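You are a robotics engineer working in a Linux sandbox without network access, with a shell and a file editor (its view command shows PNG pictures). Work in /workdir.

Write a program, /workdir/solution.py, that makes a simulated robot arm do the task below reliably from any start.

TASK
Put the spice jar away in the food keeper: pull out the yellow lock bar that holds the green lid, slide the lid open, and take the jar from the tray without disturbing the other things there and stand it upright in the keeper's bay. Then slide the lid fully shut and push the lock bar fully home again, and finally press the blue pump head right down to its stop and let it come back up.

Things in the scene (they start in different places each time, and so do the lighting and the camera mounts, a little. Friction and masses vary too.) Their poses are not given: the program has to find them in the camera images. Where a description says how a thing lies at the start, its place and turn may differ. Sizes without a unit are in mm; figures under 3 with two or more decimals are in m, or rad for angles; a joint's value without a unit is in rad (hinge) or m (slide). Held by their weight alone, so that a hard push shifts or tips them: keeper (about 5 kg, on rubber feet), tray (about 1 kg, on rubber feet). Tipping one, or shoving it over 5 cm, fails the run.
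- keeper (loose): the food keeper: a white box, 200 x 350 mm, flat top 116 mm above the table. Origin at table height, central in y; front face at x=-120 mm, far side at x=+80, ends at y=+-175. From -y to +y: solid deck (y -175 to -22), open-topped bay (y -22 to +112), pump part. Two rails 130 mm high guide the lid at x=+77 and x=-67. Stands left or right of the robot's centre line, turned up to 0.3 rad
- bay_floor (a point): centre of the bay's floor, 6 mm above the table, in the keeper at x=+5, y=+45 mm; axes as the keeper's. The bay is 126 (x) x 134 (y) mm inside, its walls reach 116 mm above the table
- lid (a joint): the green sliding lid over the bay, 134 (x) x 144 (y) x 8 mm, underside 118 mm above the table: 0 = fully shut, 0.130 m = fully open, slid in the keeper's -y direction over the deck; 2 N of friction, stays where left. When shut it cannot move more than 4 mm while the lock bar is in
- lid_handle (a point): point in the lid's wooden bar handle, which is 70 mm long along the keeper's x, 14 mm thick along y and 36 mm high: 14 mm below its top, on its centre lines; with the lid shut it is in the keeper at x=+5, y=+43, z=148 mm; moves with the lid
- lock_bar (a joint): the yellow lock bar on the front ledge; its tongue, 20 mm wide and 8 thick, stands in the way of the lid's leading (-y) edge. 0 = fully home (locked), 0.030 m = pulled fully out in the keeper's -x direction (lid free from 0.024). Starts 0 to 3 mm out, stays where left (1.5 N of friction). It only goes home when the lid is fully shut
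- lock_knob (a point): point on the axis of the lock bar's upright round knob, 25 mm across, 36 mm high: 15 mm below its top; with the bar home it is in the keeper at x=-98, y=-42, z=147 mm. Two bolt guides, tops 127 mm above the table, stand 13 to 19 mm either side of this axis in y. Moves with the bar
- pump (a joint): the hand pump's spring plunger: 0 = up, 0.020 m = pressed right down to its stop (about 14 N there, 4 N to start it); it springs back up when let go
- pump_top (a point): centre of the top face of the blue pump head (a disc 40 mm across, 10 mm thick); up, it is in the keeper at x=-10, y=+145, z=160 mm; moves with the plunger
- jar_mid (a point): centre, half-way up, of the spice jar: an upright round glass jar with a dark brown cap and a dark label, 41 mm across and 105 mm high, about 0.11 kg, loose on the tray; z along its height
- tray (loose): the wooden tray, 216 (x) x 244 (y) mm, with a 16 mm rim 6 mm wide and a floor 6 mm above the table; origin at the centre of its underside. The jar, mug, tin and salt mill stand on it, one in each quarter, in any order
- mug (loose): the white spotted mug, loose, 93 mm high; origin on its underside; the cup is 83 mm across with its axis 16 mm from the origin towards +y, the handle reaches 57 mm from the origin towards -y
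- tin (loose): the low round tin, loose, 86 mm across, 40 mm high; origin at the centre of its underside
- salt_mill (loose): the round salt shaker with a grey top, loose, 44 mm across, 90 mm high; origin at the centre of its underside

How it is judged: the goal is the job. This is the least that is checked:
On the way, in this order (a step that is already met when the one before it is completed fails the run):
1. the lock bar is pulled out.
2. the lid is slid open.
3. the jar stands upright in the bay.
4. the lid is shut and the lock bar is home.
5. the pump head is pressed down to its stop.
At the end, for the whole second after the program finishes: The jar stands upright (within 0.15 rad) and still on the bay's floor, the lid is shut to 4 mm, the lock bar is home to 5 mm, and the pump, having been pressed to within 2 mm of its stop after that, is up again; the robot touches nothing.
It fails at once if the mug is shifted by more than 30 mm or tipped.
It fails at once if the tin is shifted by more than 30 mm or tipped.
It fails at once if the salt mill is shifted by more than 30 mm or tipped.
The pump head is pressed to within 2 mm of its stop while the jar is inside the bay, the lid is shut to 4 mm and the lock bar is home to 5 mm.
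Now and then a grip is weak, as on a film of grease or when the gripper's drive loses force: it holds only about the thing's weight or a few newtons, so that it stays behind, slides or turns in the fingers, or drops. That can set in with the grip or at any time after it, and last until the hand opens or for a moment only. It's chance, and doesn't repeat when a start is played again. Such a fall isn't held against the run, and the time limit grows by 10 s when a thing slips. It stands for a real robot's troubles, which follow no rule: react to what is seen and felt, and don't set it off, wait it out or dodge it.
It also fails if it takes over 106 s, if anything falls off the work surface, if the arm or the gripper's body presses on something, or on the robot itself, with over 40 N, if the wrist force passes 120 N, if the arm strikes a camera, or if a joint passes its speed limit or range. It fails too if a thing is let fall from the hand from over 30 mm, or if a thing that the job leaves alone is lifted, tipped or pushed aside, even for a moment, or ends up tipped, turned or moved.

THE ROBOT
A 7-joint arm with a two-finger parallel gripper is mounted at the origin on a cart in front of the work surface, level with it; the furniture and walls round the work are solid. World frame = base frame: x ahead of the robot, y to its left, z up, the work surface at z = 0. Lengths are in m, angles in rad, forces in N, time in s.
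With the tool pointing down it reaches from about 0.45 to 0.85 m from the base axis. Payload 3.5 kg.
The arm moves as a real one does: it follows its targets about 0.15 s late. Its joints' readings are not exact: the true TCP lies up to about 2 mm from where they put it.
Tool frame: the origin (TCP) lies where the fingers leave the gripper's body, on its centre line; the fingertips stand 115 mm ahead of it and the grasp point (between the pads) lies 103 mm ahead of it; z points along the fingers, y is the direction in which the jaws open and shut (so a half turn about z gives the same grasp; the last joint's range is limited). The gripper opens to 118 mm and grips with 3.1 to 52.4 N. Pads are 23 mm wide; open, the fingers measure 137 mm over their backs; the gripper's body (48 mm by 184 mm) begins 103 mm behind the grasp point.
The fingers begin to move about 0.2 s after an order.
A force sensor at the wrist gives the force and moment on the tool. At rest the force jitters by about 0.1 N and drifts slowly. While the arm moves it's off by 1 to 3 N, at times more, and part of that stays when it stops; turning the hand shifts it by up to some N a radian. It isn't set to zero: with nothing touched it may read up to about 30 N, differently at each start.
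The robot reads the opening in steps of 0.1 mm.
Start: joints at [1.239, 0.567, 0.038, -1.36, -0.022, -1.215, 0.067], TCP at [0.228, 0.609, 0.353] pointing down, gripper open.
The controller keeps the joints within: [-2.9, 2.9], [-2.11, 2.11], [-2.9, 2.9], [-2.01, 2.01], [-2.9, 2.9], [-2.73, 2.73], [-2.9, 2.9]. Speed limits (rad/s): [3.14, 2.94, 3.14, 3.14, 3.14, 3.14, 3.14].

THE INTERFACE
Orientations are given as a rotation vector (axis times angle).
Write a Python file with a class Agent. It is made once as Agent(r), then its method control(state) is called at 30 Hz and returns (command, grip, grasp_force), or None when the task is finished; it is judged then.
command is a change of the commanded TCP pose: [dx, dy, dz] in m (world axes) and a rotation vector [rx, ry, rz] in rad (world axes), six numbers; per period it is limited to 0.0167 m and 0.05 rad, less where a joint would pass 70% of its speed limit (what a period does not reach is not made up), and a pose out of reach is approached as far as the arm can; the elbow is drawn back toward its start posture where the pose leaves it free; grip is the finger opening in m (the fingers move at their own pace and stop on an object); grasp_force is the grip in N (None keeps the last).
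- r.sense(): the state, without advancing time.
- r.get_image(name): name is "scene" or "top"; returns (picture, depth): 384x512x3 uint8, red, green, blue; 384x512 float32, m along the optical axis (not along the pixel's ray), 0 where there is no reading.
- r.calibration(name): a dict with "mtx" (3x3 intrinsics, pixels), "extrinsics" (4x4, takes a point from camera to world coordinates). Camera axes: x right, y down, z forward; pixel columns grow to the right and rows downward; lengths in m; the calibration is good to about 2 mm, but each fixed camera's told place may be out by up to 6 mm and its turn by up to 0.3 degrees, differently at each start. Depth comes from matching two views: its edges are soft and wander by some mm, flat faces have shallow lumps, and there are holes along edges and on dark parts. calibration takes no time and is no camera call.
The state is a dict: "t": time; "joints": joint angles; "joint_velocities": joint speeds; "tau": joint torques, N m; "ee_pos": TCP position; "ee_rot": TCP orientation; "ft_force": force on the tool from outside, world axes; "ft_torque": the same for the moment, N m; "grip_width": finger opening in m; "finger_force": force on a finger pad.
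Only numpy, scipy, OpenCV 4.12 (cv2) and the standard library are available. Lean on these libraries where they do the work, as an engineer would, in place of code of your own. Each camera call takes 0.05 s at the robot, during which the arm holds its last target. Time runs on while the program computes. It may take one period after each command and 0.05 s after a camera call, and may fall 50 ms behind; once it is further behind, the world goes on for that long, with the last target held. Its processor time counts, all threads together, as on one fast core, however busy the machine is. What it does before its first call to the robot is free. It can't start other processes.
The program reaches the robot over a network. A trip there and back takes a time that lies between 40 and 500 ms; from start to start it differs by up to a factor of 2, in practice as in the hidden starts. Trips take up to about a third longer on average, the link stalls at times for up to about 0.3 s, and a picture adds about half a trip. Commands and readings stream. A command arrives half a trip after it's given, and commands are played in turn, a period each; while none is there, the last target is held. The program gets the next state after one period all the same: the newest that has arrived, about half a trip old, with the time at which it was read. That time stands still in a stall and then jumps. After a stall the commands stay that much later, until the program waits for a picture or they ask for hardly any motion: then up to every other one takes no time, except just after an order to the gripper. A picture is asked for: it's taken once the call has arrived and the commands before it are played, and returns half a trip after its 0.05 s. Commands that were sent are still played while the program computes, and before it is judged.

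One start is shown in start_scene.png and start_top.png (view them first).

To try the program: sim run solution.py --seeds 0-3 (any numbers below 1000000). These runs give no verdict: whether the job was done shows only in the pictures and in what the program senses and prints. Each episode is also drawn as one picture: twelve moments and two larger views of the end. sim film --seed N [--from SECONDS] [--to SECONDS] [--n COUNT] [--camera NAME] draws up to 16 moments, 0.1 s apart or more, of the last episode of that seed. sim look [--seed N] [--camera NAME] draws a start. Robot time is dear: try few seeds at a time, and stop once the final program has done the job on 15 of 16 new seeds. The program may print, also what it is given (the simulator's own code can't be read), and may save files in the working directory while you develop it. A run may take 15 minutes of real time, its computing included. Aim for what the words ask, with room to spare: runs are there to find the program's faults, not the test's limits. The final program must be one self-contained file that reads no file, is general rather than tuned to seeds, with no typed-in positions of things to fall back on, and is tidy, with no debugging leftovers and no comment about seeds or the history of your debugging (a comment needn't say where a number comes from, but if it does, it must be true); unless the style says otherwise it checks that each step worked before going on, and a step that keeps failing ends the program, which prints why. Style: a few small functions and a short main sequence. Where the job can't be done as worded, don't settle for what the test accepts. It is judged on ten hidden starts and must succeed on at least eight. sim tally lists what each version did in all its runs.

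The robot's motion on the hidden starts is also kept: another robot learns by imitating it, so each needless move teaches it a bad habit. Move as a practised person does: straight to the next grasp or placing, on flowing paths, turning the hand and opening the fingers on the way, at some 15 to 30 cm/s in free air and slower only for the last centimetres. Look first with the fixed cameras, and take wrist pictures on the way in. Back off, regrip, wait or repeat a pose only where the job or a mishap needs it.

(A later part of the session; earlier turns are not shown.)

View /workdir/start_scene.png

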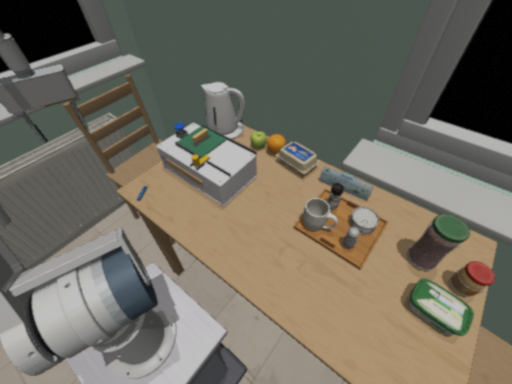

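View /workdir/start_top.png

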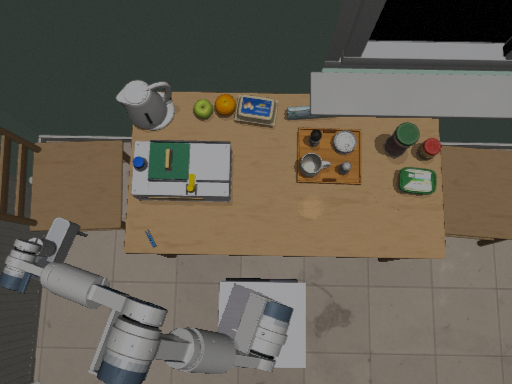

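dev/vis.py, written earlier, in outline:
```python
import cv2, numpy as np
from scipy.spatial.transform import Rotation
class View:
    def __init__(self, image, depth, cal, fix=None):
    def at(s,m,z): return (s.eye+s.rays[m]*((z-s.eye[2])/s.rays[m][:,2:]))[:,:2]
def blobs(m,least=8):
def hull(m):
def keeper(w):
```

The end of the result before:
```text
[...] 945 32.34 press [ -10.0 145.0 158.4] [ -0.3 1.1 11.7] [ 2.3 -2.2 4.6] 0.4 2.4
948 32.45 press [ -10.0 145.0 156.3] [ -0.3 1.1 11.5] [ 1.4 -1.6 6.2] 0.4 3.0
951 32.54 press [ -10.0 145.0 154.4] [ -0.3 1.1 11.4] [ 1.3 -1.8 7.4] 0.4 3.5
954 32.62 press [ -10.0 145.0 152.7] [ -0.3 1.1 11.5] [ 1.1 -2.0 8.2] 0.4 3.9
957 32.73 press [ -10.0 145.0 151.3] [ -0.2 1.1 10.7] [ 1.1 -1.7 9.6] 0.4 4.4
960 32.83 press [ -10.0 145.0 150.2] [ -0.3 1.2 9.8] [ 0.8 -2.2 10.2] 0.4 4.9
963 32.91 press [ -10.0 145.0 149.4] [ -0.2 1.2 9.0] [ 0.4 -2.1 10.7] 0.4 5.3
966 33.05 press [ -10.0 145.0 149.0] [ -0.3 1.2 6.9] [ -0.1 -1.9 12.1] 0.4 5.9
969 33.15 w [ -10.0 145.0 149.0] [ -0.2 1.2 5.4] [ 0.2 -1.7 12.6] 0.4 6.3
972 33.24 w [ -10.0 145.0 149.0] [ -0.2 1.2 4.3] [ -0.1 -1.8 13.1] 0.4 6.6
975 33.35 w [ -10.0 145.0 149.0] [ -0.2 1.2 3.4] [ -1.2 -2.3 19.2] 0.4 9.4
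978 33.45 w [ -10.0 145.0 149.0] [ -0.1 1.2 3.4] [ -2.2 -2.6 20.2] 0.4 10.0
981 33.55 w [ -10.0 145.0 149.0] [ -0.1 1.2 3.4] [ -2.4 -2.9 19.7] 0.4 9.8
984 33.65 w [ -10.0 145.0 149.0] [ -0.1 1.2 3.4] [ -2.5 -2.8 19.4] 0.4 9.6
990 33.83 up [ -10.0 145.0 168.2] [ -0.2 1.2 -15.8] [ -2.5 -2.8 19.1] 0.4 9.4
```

```bash
cd /workdir; cat > dev/kin.py <<'E'
import pickle,numpy as np,glob,sys
sys.path.insert(0,'dev')
from scipy.spatial.transform import Rotation as Ro
from scipy.optimize import least_squares
np.set_printoptions(precision=4,suppress=True,linewidth=200)
L=pickle.load(open('data/probe.pkl','rb'))[::4]
q=np.array([s['joints'] for s in L]);p=np.array([s['ee_pos'] for s in L]);R=Ro.from_rotvec([s['ee_rot'] for s in L])
print(q.min(0),q.max(0))
def chain(q,sg):
    Rs=[Ro.identity(len(q))]
    for i,a in enumerate('zyzyzyz'): Rs.append(Rs[-1]*Ro.from_euler(a,(sg[i]*q[:,i])[:,None]))
    return Rs
import itertools
best=[]
for s3,s5,s7 in itertools.product([1,-1],repeat=3):
    sg=[1,1,s3,-1,s5,-1,s7];d=chain(q,sg)[-1].inv()*R;best.append(((d*d.mean().inv()).magnitude().std(),sg,d.mean().as_rotvec()))
best.sort(key=lambda b:b[0]);print(best[:2]);sg=best[0][1]
Rs=chain(q,sg)
for cols in ([(0,2),(2,2),(4,2),(6,2)],[(0,2),(1,0),(1,1),(2,2),(3,0),(3,1),(4,2),(4,0),(5,1),(6,2),(7,0),(7,1)]):
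    A=np.stack([Rs[i].as_matrix()[:,:,k].ravel() for i,k in cols],1);c=np.linalg.lstsq(A,p.ravel(),rcond=1e-6)[0];print(cols,c,(A@c-p.ravel()).std())
import vis
for f in sorted(glob.glob('data/cap*'))[:3]:
    d=pickle.load(open(f,'rb'));w=vis.View(*d['top'][0],d['top_cal']);P=w.P
    for m in vis.blobs((w.z>.135)&(P[...,0]>.45)&(P[...,0]<1.0)&(abs(P[...,1])<.7),100): print(P[m].min(0),np.percentile(P[m],99.5,axis=0))
    print('table',w.P[w.tm].min(0),w.P[w.tm].max(0))
E
python3 dev/kin.py
```

```text
[-0.4358  0.3932 -0.3796 -1.9305 -0.0447 -1.2243 -0.2017] [ 1.2388  0.6936  0.0865 -1.3581  0.2231 -0.777   0.8077]
[(np.float64(2.1082983873427314e-16), [1, 1, 1, -1, 1, -1, 1], array([-0.    , -0.    ,  3.1416])), (np.float64(0.0908906661027757), [1, 1, 1, -1, -1, -1, 1], array([-0.0643, -0.1654, -3.0327]))]
[(0, 2), (2, 2), (4, 2), (6, 2)] [-1.1507  0.4454  0.4303 -1.2918] 0.018248437974631947
[(0, 2), (1, 0), (1, 1), (2, 2), (3, 0), (3, 1), (4, 2), (4, 0), (5, 1), (6, 2), (7, 0), (7, 1)] [ 0.283  -0.      0.0827  0.5144 -0.     -0.0691  0.3946  0.     -0.0459  0.2249 -0.     -0.    ] 2.0945538087157386e-16
[ 0.7442 -0.7     0.135 ] [0.9599 0.6936 0.6436]
[0.7329 0.3471 0.1351] [0.8464 0.518  0.2342]
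[ 0.6318 -0.5538  0.1351] [ 0.7213 -0.4605  0.1926]
[ 0.5362 -0.1219  0.135 ] [ 0.6235 -0.094   0.1672]
[ 0.5407 -0.0265  0.1351] [0.5806 0.0161 0.1671]
table [ 0.2563 -0.6776 -0.0199] [0.887  0.5119 0.0212]
[ 0.7359 -0.7     0.1351] [0.9564 0.692  0.6079]
[0.7266 0.3514 0.1352] [0.8526 0.5175 0.2356]
[ 0.6264 -0.5502  0.1352] [ 0.7104 -0.4573  0.1923]
table [ 0.2583 -0.6689 -0.0229] [0.8806 0.5145 0.021 ]
[ 0.7368 -0.7     0.135 ] [0.957  0.6931 0.6507]
[0.7293 0.3493 0.1352] [0.8505 0.5186 0.2351]
[ 0.6265 -0.5564  0.136 ] [ 0.7115 -0.4572  0.1923]
[0.5184 0.26   0.1356] [0.5982 0.2929 0.1681]
[0.5446 0.3629 0.1356] [0.5833 0.4027 0.1673]
table [ 0.2499 -0.6783 -0.0207] [0.884  0.5143 0.0216]
```

```bash
cd /workdir; cat > solution.py <<'E'
"""Put the spice jar away in the food keeper, lock it up again and press the pump.

The two fixed cameras find the keeper and the jar. Every sliding part is pushed
until its end stop is felt; a step that goes wrong is tried again after a new look.
Lengths are in m, angles in rad, forces in N. Motions are generators that yield
once per control period.
"""
from collections import namedtuple

import cv2
import numpy as np
from scipy.spatial import cKDTree
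from scipy.spatial.transform import Rotation

PERIOD = 1 / 30
TRIES = 4
UP = np.array([0.0, 0.0, 1.0])

# The robot.
GRASP_AHEAD = 0.103          # from the TCP to the grasp point
TIP_AHEAD = 0.012            # from the grasp point to the fingertips
PAD_HALF_WIDTH = 0.0115
WRIST_BEHIND = 0.328         # from the grasp point to the wrist's centre
SHOULDER = np.array([0.0, 0.0, 0.283])
WRIST_RANGE = (0.52, 0.87)   # distances from the shoulder that keep the elbow off its limits
SPEED, ACCELERATION = 0.28, 0.7
TURN_RADIUS = 0.25           # a radian of turning takes as long as this much travel
GRIP_FORCE = 15.0
JAW_ROOM = 0.026             # how much wider than a thing the fingers open
BUMP_FORCE = 22.0

# The keeper, in its own frame.
Slider = namedtuple("Slider", "name home direction stroke thickness")
LOCK = Slider("lock bar", np.array([-0.098, -0.042, 0.150]), np.array([-1.0, 0, 0]), 0.030, 0.025)
LID = Slider("lid", np.array([0.005, 0.043, 0.150]), np.array([0, -1.0, 0]), 0.130, 0.014)
PUMP_TOP, PUMP_STROKE = np.array([-0.010, 0.145, 0.160]), 0.020
BAY_FLOOR = np.array([0.005, 0.048, 0.006])   # under the middle of the open lid's gap
DECK_CENTRE = np.array([-0.020, 0.0, 0.116])
LID_TOP = 0.126
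HAND_CRUISE, JAR_CRUISE = 0.21, 0.27          # heights of the grasp point on the way

# The jar.
JAR_RADIUS, JAR_HEIGHT = 0.0205, 0.105
JAR_GRASP = 0.079            # above its base
TRAY_FLOOR = 0.006


class Mishap(Exception):
    """A step went wrong in a way that another try may put right."""


class Failure(Exception):
    """The job cannot be finished."""


# ---------------------------------------------------------------- seeing

def blobs(mask, least):
    """The mask's connected parts of at least `least` pixels, largest first."""
    _, labels, stats, _ = cv2.connectedComponentsWithStats(mask.astype(np.uint8))
    areas = stats[1:, cv2.CC_STAT_AREA]
    return [labels == k + 1 for k in np.argsort(-areas) if areas[k] >= least]


def largest_blob(mask, what):
    found = blobs(mask, 15)
    if not found:
        raise Mishap(f"cannot see the {what}")
    return found[0]


def rectangle(xy):
    """Centre, side lengths and angle (within an eighth of a turn) of the least enclosing rectangle."""
    centre, sides, degrees = cv2.minAreaRect((xy * 1e3).astype(np.float32))
    return np.array(centre) / 1e3, np.array(sides) / 1e3, np.radians((degrees + 45) % 90 - 45)


class Camera:
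    """A fixed camera and its latest picture, as colours and world points."""

    def __init__(self, robot, name):
        self.robot, self.name = robot, name
        calibration = robot.calibration(name)
        pose = calibration["extrinsics"]
        rows, columns = np.mgrid[:384, :512]
        pixels = np.dstack([columns, rows, np.ones_like(rows)])
        self.rays = pixels @ (pose[:3, :3] @ np.linalg.inv(calibration["mtx"])).T
        self.eye = pose[:3, 3].copy()
        self.look()
        self.level()

    def look(self):
        picture, depth = self.robot.get_image(self.name)
        self.hsv = cv2.cvtColor(picture, cv2.COLOR_RGB2HSV)
        self.depth = np.where(depth > 0, depth, np.nan)[..., None]
        self.points = self.eye + self.rays * self.depth

    def level(self):
        """Correct the camera's tilt and height so that the bare table lies at z = 0."""
        table = self.between(-0.025, 0.025) & self.over_work()
        table &= (abs(self.hsv - np.median(self.hsv[table], axis=0)) < [2.5, 18, 30]).all(axis=2)
        x, y, z = self.points[table].T
        slope = np.linalg.lstsq(np.c_[x, y, np.ones_like(x)], z, rcond=None)[0]
        self.rays = self.rays @ Rotation.from_rotvec([-slope[1], slope[0], 0]).as_matrix().T
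        self.shift(-UP * (self.eye[2] + np.median(self.rays[table, 2] * self.depth[table, 0])))

    def shift(self, offset):
        self.eye = self.eye + offset
        self.points = self.eye + self.rays * self.depth

    def between(self, low, high):
        return (self.points[..., 2] > low) & (self.points[..., 2] < high)

    def near(self, place, radius):
        return np.hypot(self.points[..., 0] - place[0], self.points[..., 1] - place[1]) < radius

    def over_work(self):
        """The pixels in front of the robot and within its reach."""
        return (self.points[..., 0] > 0.25) & self.near(SHOULDER, 0.9)

    def coloured(self, low, high):
        return cv2.inRange(self.hsv, low, high) > 0

    def outline(self, mask, height):
        """The mask's filled convex hull, laid onto the plane at a known height, as xy points."""
        filled = mask.astype(np.uint8)
        cv2.fillConvexPoly(filled, cv2.convexHull(cv2.findNonZero(filled)), 1)
        rays = self.rays[filled > 0]
        return self.eye[:2] + rays[:, :2] * (height - self.eye[2]) / rays[:, 2:]


class Keeper:
    """The keeper's frame on the table."""

    def __init__(self, origin, yaw):
        self.origin, self.yaw = origin, yaw
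        self.axes = Rotation.from_rotvec(UP * yaw).as_matrix()

    def world(self, local):
        return self.origin + local @ self.axes.T

    def local(self, world):
        return (world - self.origin) @ self.axes


def find_pump(camera, near, radius):
    blue = camera.coloured((95, 120, 40), (125, 255, 255))
    return largest_blob(blue & camera.between(0.12, 0.18) & camera.near(near, radius), "pump head")


def find_keeper(camera):
    """Locate the keeper by its white top, green lid and blue pump head."""
    flat_top = camera.between(0.10, 0.145) & camera.over_work()
    green = largest_blob(flat_top & camera.coloured((55, 60, 30), (90, 255, 255)), "lid")
    lid = camera.outline(green, LID_TOP).mean(axis=0)
    pump = camera.outline(find_pump(camera, lid, 0.14), PUMP_TOP[2] - 0.005).mean(axis=0)
    box = max(blobs(camera.between(0.10, 0.18) & camera.near(lid, 0.28), 100),
              key=lambda blob: (blob & green).sum())
    pale = box & flat_top & (camera.hsv[..., 1] < 50)
    white = pale & (camera.hsv[..., 2] > 0.8 * np.median(camera.hsv[pale, 2]))
    deck, sides, yaw = rectangle(camera.outline(white, DECK_CENTRE[2]))
    if abs(np.sort(sides) - [0.200, 0.350]).max() > 0.015:
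        raise Mishap("cannot make out the keeper's top")
    offsets = Keeper(np.zeros(3), yaw).world(np.array([LID.home, PUMP_TOP, DECK_CENTRE]))
    return Keeper(np.append(np.mean([lid, pump, deck] - offsets[:, :2], axis=0), 0.0), yaw)


def find_slider(cameras, keeper, part):
    """How far out a sliding part is, from the top of its knob or handle. The hand must be clear."""
    local = keeper.local(np.vstack([c.points[c.between(0.150, 0.172)] for c in cameras])) - part.home
    along, across = local @ part.direction, local @ np.cross(UP, part.direction)
    on_track = (abs(across) < 0.02) & (along > -0.02) & (along < part.stroke + 0.02)
    if on_track.sum() < 8:
        raise Failure(f"cannot see the {part.name}")
    return np.clip(np.median(along[on_track]), 0.0, part.stroke)


def find_caps(camera):
    """Centres (xy) of the dark, cap-sized, free-standing tops at the height of the standing jar."""
    top = TRAY_FLOOR + JAR_HEIGHT
    dark = camera.coloured((0, 20, 0), (30, 255, 85)) & camera.between(top - 0.016, top + 0.010)
    higher = camera.points[camera.between(top + 0.03, top + 0.06), :2]
    caps = []
    for blob in blobs(dark & camera.over_work(), 20):
        outline = camera.outline(blob, top - 0.005)
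        centre, sides = outline.mean(axis=0), rectangle(outline)[1]
        overtopped = (np.linalg.norm(higher - centre, axis=1) < 0.035).sum() > 10
        if sides.min() > 0.022 and sides.max() < 0.065 and not overtopped:
            caps.append(centre)
    return caps


def find_standing_jar(cameras):
    """The centre of the standing jar's base, or None."""
    caps = [cap for camera in cameras for cap in find_caps(camera)]
    if not caps:
        return None
    groups = [[other for other in caps if np.linalg.norm(other - cap) < 0.02] for cap in caps]
    return np.append(np.mean(max(groups, key=len), axis=0), TRAY_FLOOR)


# ---------------------------------------------------------------- planning

def hand_turn(yaw, lean=0.0):
    """Hand pointing down, its x axis along `yaw`, the wrist leant that way about the jaws' axis."""
    return Rotation.from_euler("ZYX", [yaw, lean, np.pi])


def reachable(point, turn):
    distance = np.linalg.norm(point - turn.apply(UP) * WRIST_BEHIND - SHOULDER)
    return WRIST_RANGE[0] < distance < WRIST_RANGE[1]


def least_lean(*poses):
    """The least lean that brings all the (point, yaw) poses within reach, or None."""
    for lean in np.arange(0.0, 0.56, 0.04):
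        if all(reachable(point, hand_turn(yaw, lean)) for point, yaw in poses):
            return lean
    return None


def hand_outline(opening):
    """Points on the fingers and on the near face of the gripper's body, about the grasp point."""
    jaws = [side * (opening / 2 + out) for side in (-1, 1) for out in (0.0, 0.010)]
    fingers = [(x, y, z) for x in (-PAD_HALF_WIDTH, PAD_HALF_WIDTH) for y in jaws
               for z in np.linspace(-GRASP_AHEAD, TIP_AHEAD, 9)]
    body = [(x, y, -GRASP_AHEAD) for x in (-0.024, 0.024) for y in np.linspace(-0.092, 0.092, 9)]
    return np.array(fingers + body)


def plan_jar_grasp(camera, keeper, base):
    """Yaw and lean for the standing jar: clear of its neighbours, with the least turning."""
    grasp, place = base + UP * JAR_GRASP, keeper.world(BAY_FLOOR) + UP * JAR_GRASP
    around = camera.near(base, 0.2) & ~camera.near(base, JAR_RADIUS + 0.016)
    obstacles = cKDTree(camera.points[around & camera.between(0.0, 0.2)])
    outline = hand_outline(2 * JAR_RADIUS + JAW_ROOM)
    options = []
    for yaw in np.arctan2(base[1], base[0]) + np.linspace(-np.pi / 2, np.pi / 2, 19):
        lean = least_lean((grasp, yaw), (place, keeper.yaw))
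        if lean is not None:
            room = obstacles.query(grasp + hand_turn(yaw, lean).apply(outline))[0].min()
            options.append((abs(yaw - keeper.yaw) + 2 * lean + 150 * max(0.0, 0.022 - room), yaw, lean))
    if not options:
        raise Failure("the jar is out of reach")
    return min(options)[1:]


def arch(start, goal, height, bend):
    """A path up, round the robot's base and down, its corners rounded over the top `bend` of it.

    Returns the points and, for each, the share of the way across.
    """
    t = np.linspace(0.0, 1.0, 40)
    corner = 0.1 / max(np.linalg.norm((goal - start)[:2]), 0.2)
    share = np.r_[0 * t, corner * t**2, corner + (1 - 2 * corner) * t, 1 - corner * (1 - t)**2, 1 + 0 * t]
    first = max(height, start[2])
    rise, fall = first - start[2], height - goal[2]
    up, down = min(bend, rise), min(bend, fall)
    below = np.r_[rise + (up - rise) * t, up * (1 - t)**2, 0 * t, down * t**2, down + (fall - down) * t]
    a, b = complex(*start[:2]), complex(*goal[:2])
    across = a * (b / a)**share
    return np.c_[across.real, across.imag, first + (height - first) * share - below], share


def schedule(path, zone, slow):
    """Sample a path (rows of position and scaled turn) once per period, smoothly from rest to rest.

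    The last `zone` of it is taken at the speed `slow`. Also returns the length left at each sample.
    """
    length = np.r_[0.0, np.cumsum(np.linalg.norm(np.diff(path, axis=0), axis=1))]
    s = np.linspace(0.0, length[-1], int(length[-1] / 0.003) + 5)
    even = np.column_stack([np.interp(s, length, column) for column in path.T])
    curvature = np.linalg.norm(np.gradient(np.gradient(even, s, axis=0), s, axis=0), axis=1)
    limit = np.minimum(SPEED**2, ACCELERATION / (curvature + 1e-6))
    limit[s >= s[-1] - zone] = slow**2
    limit[[0, -1]] = 0.0
    speed = np.sqrt((limit + 2 * ACCELERATION * abs(s[:, None] - s)).min(axis=1))
    times = np.r_[0.0, np.cumsum(2 * np.diff(s) / (speed[1:] + speed[:-1]))]
    at = np.interp(np.arange(PERIOD, times[-1] + PERIOD, PERIOD), times, s)
    return np.column_stack([np.interp(at, length, column) for column in path.T]), s[-1] - at


# ---------------------------------------------------------------- moving and feeling

class Arm:
    """The arm's target and readings, for the grasp point, in the frame that the cameras see."""

    def __init__(self, state):
        self.state = state
        self.bias = np.zeros(3)    # robot's frame minus cameras' frame, found by touch
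        self.zero = state["ft_force"].copy()
        self.opening = state["grip_width"]
        self.adopt_pose()

    def adopt_pose(self):
        """Take the resting arm's measured pose as its target."""
        self.turn, self.aim = Rotation.from_rotvec(self.state["ee_rot"]), self.position
        self.sent = self.state["ee_pos"].copy(), self.turn

    @property
    def position(self):
        ahead = Rotation.from_rotvec(self.state["ee_rot"]).apply(UP) * GRASP_AHEAD
        return self.state["ee_pos"] + ahead - self.bias

    @property
    def force(self):
        return self.state["ft_force"] - self.zero

    @property
    def width(self):
        return self.state["grip_width"]

    def command(self):
        tcp = self.aim + self.bias - self.turn.apply(UP) * GRASP_AHEAD
        change = np.r_[tcp - self.sent[0], (self.turn * self.sent[1].inv()).as_rotvec()]
        self.sent = tcp, self.turn
        return change, self.opening, GRIP_FORCE

    def travel(self, goal, turn, opening=None, height=HAND_CRUISE, bend=0.04, zone=0.012, slow=0.07,
               until=lambda: False):
        """Arch over to a pose, turning the hand and setting the fingers on the way."""
        points, share = arch(self.aim, goal, height, bend)
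        first = self.turn
        turns = np.outer(share**2 * (3 - 2 * share), (turn * first.inv()).as_rotvec())
        for pose, left in zip(*schedule(np.c_[points, turns * TURN_RADIUS], zone, slow)):
            self.aim, self.turn = pose[:3], Rotation.from_rotvec(pose[3:] / TURN_RADIUS) * first
            if opening is not None and self.aim[2] > height - bend / 2:
                self.opening = opening
            yield
            if until():
                return
            if left > zone:
                if np.linalg.norm(self.force) > BUMP_FORCE:
                    raise Mishap("the hand bumped into something")
                self.zero += 0.15 * self.force

    def line(self, goal, zone=0.0, slow=0.0, until=lambda: False):
        """Move straight, without turning."""
        for self.aim in schedule(np.array([self.aim, goal]), zone, slow)[0]:
            yield
            if until():
                return

    def wait(self, seconds, until=lambda: False):
        """Hold the target until the condition is met, at most for so long. Says whether it was."""
        end = self.state["t"] + seconds
        while not until():
            if self.state["t"] > end:
                return False
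            yield
        return True

    def settle(self, until=lambda: False):
        """Wait for the arm to catch up with its target, or for the condition."""
        if not (yield from self.wait(0.45, until)):
            yield from self.wait(1.0, lambda: until() or abs(self.state["joint_velocities"]).max() < 0.01)

    def grasp(self, size, what):
        """Close the fingers and check that a thing of this size is between them."""
        self.opening = 0.0
        yield from self.wait(2.0, lambda: self.width < size + 0.002)
        yield from self.wait(0.06)
        if abs(self.width - size) > 0.005:
            raise Mishap(f"missed the {what}")

    def release(self):
        held = self.width
        self.opening = held + JAW_ROOM
        if not (yield from self.wait(2.0, lambda: self.width > held + 0.003)):
            raise Failure("the fingers do not open")

    def feel_stop(self, direction, force, nudge, lost=lambda: False):
        """With the target just past an end stop, nudge on until it resists. Says whether it did."""
        def resists():
            return -self.force @ direction > force

        for nudges_left in (2, 1, 0):
            yield from self.settle(lambda: resists() or lost())
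            if resists() or lost() or not nudges_left:
                return resists() and not lost()
            yield from self.line(self.aim + direction * nudge)

    def back_off(self):
        """After a mishap: let go, rise clear and come to rest."""
        if self.opening == 0.0:
            yield from self.release()
        yield from self.line(np.append(self.aim[:2], max(self.aim[2], 0.23) + 0.002))
        yield from self.settle()
        self.adopt_pose()


# ---------------------------------------------------------------- the job

class Agent:
    def __init__(self, robot):
        self.robot = robot
        self.arm = Arm(robot.sense())
        self.steps = self.job()

    def control(self, state):
        self.arm.state = state
        try:
            next(self.steps)
        except StopIteration:
            return None
        except (Failure, Mishap) as why:
            print(f"Giving up: {why}")
            return None
        return self.arm.command()

    def job(self):
        self.survey()
        yield from self.attempt(self.slide, LOCK, LOCK.stroke)
        yield from self.attempt(self.slide, LID, LID.stroke)
        yield from self.attempt(self.stow_jar)
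        yield from self.attempt(self.slide, LID, 0.0)
        yield from self.attempt(self.slide, LOCK, 0.0)
        yield from self.attempt(self.press_pump)
        print("Done.")

    def attempt(self, step, *arguments):
        """Run a step, which checks itself; after a mishap back off and run it again."""
        for tried in range(TRIES):
            try:
                return (yield from step(*arguments, again=tried > 0))
            except Mishap as mishap:
                why = str(mishap)
                print(f"{self.arm.state['t']:.1f} s: {why}")
            yield from self.arm.back_off()
        raise Failure(f"{why}, after {TRIES} tries")

    def survey(self):
        """Find the keeper and the jar, and shift the cameras so that they agree on the keeper."""
        self.cameras = self.top, self.scene = [Camera(self.robot, name) for name in ("top", "scene")]
        seen = [find_keeper(camera) for camera in self.cameras]
        self.keeper = Keeper(np.mean([k.origin for k in seen], axis=0), np.mean([k.yaw for k in seen]))
        for camera, keeper in zip(self.cameras, seen):
            camera.shift(self.keeper.origin - keeper.origin)
        self.locate_jar()

    def locate_jar(self):
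        self.jar = find_standing_jar(self.cameras)
        if self.jar is None:
            raise Failure("cannot see the jar standing anywhere")
        self.jar_grasp = plan_jar_grasp(self.top, self.keeper, self.jar)

    def look(self):
        for camera in self.cameras:
            camera.look()

    def keeper_turn(self, *points):
        """The hand's turn for working at these points, its jaws along the keeper."""
        lean = least_lean(*[(point, self.keeper.yaw) for point in points])
        if lean is None:
            raise Failure("the keeper is out of reach")
        return hand_turn(self.keeper.yaw, lean)

    def grip_point(self, part, value):
        return self.keeper.world(part.home + part.direction * value)

    def reach_for(self, part, value):
        point = self.grip_point(part, value)
        if np.linalg.norm(point - self.arm.aim) > 0.001:
            turn = self.keeper_turn(*[self.grip_point(part, f * part.stroke) for f in (0, 0.5, 1)])
            yield from self.arm.travel(point, turn, part.thickness + JAW_ROOM)

    def slide(self, part, goal, again):
        """Take a sliding part by its knob or handle and move it to the end stop at `goal`."""
        arm, value = self.arm, part.stroke - goal
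        end = self.grip_point(part, goal)
        direction = (end - self.grip_point(part, value)) / part.stroke
        if again:
            self.look()
            value = find_slider(self.cameras, self.keeper, part)
        yield from self.reach_for(part, value)
        yield from arm.grasp(part.thickness, part.name)
        if part is LOCK:   # the knob cannot give way sideways, so it has centred the hand on itself
            sideways = self.keeper.axes[:, 1]
            arm.bias += sideways * ((arm.position - arm.aim) @ sideways)

        def slipped():
            return abs(arm.width - part.thickness) > 0.005

        yield from arm.line(end + direction * 0.005, zone=0.010, slow=0.035,
                            until=lambda: slipped() or -arm.force @ direction > 12.0)
        stopped = yield from arm.feel_stop(direction, 6.5, 0.004, slipped)
        short = (end - arm.position) @ direction
        arm.aim = end - direction * short
        if not stopped:
            raise Mishap(f"the {part.name} slipped in the fingers")
        if short > (0.008 if again else 0.004):
            raise Mishap(f"the {part.name} stuck {short * 1e3:.0f} mm short of its stop")
        yield from arm.release()

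    def stow_jar(self, again):
        """Carry the jar to the bay, then check on it from the lid's handle."""
        arm, floor = self.arm, self.keeper.world(BAY_FLOOR)
        if again:
            self.look()
            self.locate_jar()
        yaw, lean = self.jar_grasp

        def dropped():
            return arm.width < 2 * JAR_RADIUS - 0.012

        def landed():
            return arm.force[2] > 5.0 and np.linalg.norm(arm.position - floor) < JAR_GRASP + 0.05

        yield from arm.travel(self.jar + UP * JAR_GRASP, hand_turn(yaw, lean), 2 * JAR_RADIUS + JAW_ROOM)
        yield from arm.grasp(2 * JAR_RADIUS, "jar")
        yield from arm.travel(floor + UP * (JAR_GRASP - 0.002), hand_turn(self.keeper.yaw, lean),
                              height=JAR_CRUISE, bend=0.07, zone=0.015, slow=0.04,
                              until=lambda: dropped() or landed())
        yield from arm.feel_stop(-UP, 3.0, 0.002, dropped)
        if dropped():
            raise Mishap("the jar slipped out of the fingers")
        arm.aim = np.append(arm.aim[:2], arm.position[2])
        yield from arm.release()
        yield from self.reach_for(LID, LID.stroke)
        for camera in (self.scene, self.top):
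            camera.look()
            if any(np.linalg.norm(cap - floor[:2]) < 0.025 for cap in find_caps(camera)):
                return
        raise Mishap("the jar is not standing in the bay")

    def press_pump(self, again):
        """Press the pump head to its stop with the shut fingers, rise, and see that it came up."""
        arm, top = self.arm, self.keeper.world(PUMP_TOP)
        turn = self.keeper_turn(top - UP * PUMP_STROKE + UP * TIP_AHEAD)
        tip = turn.apply([0, 0, TIP_AHEAD]) - UP * PAD_HALF_WIDTH * abs(turn.apply([1, 0, 0])[2])
        bottom = top - UP * PUMP_STROKE - tip
        yield from arm.travel(bottom - UP * 0.004, turn, 0.0, height=0.22, zone=0.030, slow=0.04,
                              until=lambda: arm.force[2] > 25.0)
        stopped = yield from arm.feel_stop(-UP, 18.0, 0.002)
        if not stopped or abs(arm.position[2] - bottom[2]) > 0.004:
            raise Mishap("the pump's stop was not felt")
        yield from arm.line(bottom + UP * 0.06)
        yield from arm.settle(lambda: arm.position[2] > bottom[2] + 0.04)
        self.scene.look()
        if np.median(self.scene.points[find_pump(self.scene, top, 0.04), 2]) < top[2] - 0.011:
            raise Failure("the pump head did not come back up")
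E
cat > dev/wrap.txt <<'E'

import pickle as _pk, time as _tm
class _R:
    def __init__(s,r): s.r=r; s.pics=[]; s.cal={}
    def sense(s): return s.r.sense()
    def calibration(s,n): s.cal[n]=s.r.calibration(n); return s.cal[n]
    def get_image(s,n):
        x=s.r.get_image(n); s.pics.append((n,s.r.sense()['t'],x)); return x
_A=Agent
class Agent(_A):
    def __init__(s,r):
        s.log=[]; s.rr=_R(r); super().__init__(s.rr)
    def control(s,st):
        out=super().control(st)
        g=s.steps;names=[]
        while g is not None and hasattr(g,'gi_code'): names.append(g.gi_code.co_name); g=g.gi_yieldfrom
        a=s.arm
        s.log.append(dict(st,aim=a.aim.copy(),pos=a.position,F=a.force,bias=a.bias.copy(),op=a.opening,tag='/'.join(names[2:]),turn=a.turn.as_rotvec()))
        if out is None:
            f='/workdir/data/run_%d.pkl'%(_tm.time()*1000%1e8)
            k=getattr(s,'keeper',None)
            _pk.dump(dict(log=s.log,pics=s.rr.pics,cal=s.rr.cal,k=k and (k.origin,k.yaw)),open(f,'wb'))
            J=np.array([l['joints'] for l in s.log])
            print(f,'keeper',k and (k.origin.round(3),round(k.yaw,2)),'jar',np.round(s.jar,3) if getattr(s,'jar',None) is not None else None,np.round(getattr(s,'jar_grasp',0),2),'bias',(a.bias*1e3).round(1),'q4',J[:,3].min().round(2))
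        return out
E
cat > dev/off.py <<'E'
import sys,pickle,glob,time,numpy as np
sys.path.insert(0,'.');import solution as S
class R:
    def __init__(s,d): s.d=d
    def sense(s): return s.d['s']
    def calibration(s,n): return s.d[n+'_cal']
    def get_image(s,n): return s.d[n][0]
for f in sorted(glob.glob('data/cap*')):
    a=S.Agent(R(pickle.load(open(f,'rb'))));t=time.time();a.survey()
    print(round(time.time()-t,2),a.keeper.origin.round(4),round(a.keeper.yaw,3),a.jar.round(4),np.round(a.jar_grasp,2),[np.round(S.find_caps(c),4).tolist() for c in a.cameras],[round(S.find_slider(a.cameras,a.keeper,p),4) for p in(S.LOCK,S.LID)])
E
python3 dev/off.py
```

```text
1.52 [ 0.5719 -0.1493  0.    ] 0.046 [0.4275 0.1832 0.006 ] [-0.29  0.16] [[[0.4273, 0.1853]], [[0.4278, 0.181]]] [np.float64(0.0024), np.float64(0.0)]
1.17 [ 0.4716 -0.1223  0.    ] 0.264 [0.5646 0.1399 0.006 ] [-0.11  0.12] [[[0.5621, 0.1402]], [[0.5671, 0.1397]]] [np.float64(0.0022), np.float64(0.0014)]
1.32 [0.5336 0.2391 0.    ] -0.247 [ 0.6028 -0.2881  0.006 ] [-0.27  0.  ] [[[0.6023, -0.2893]], [[0.6033, -0.2869]]] [np.float64(0.0007), np.float64(0.0044)]
2.48 [0.574  0.1453 0.    ] -0.293 [ 0.522  -0.2895  0.006 ] [-0.68  0.  ] [[[0.5221, -0.2896]], [[0.5219, -0.2894]]] [np.float64(0.0004), np.float64(0.0026)]
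2.0 [ 0.4695 -0.2881  0.    ] -0.131 [0.5498 0.2304 0.006 ] [-0.13  0.  ] [[[0.5512, 0.2296]], [[0.5484, 0.2312]]] [np.float64(0.0028), np.float64(0.0004)]
2.59 [0.5437 0.2581 0.    ] -0.255 [ 0.5327 -0.0632  0.006 ] [-0.29  0.  ] [[[0.5324, -0.0625]], [[0.5329, -0.064]]] [np.float64(0.0002), np.float64(0.0019)]
```

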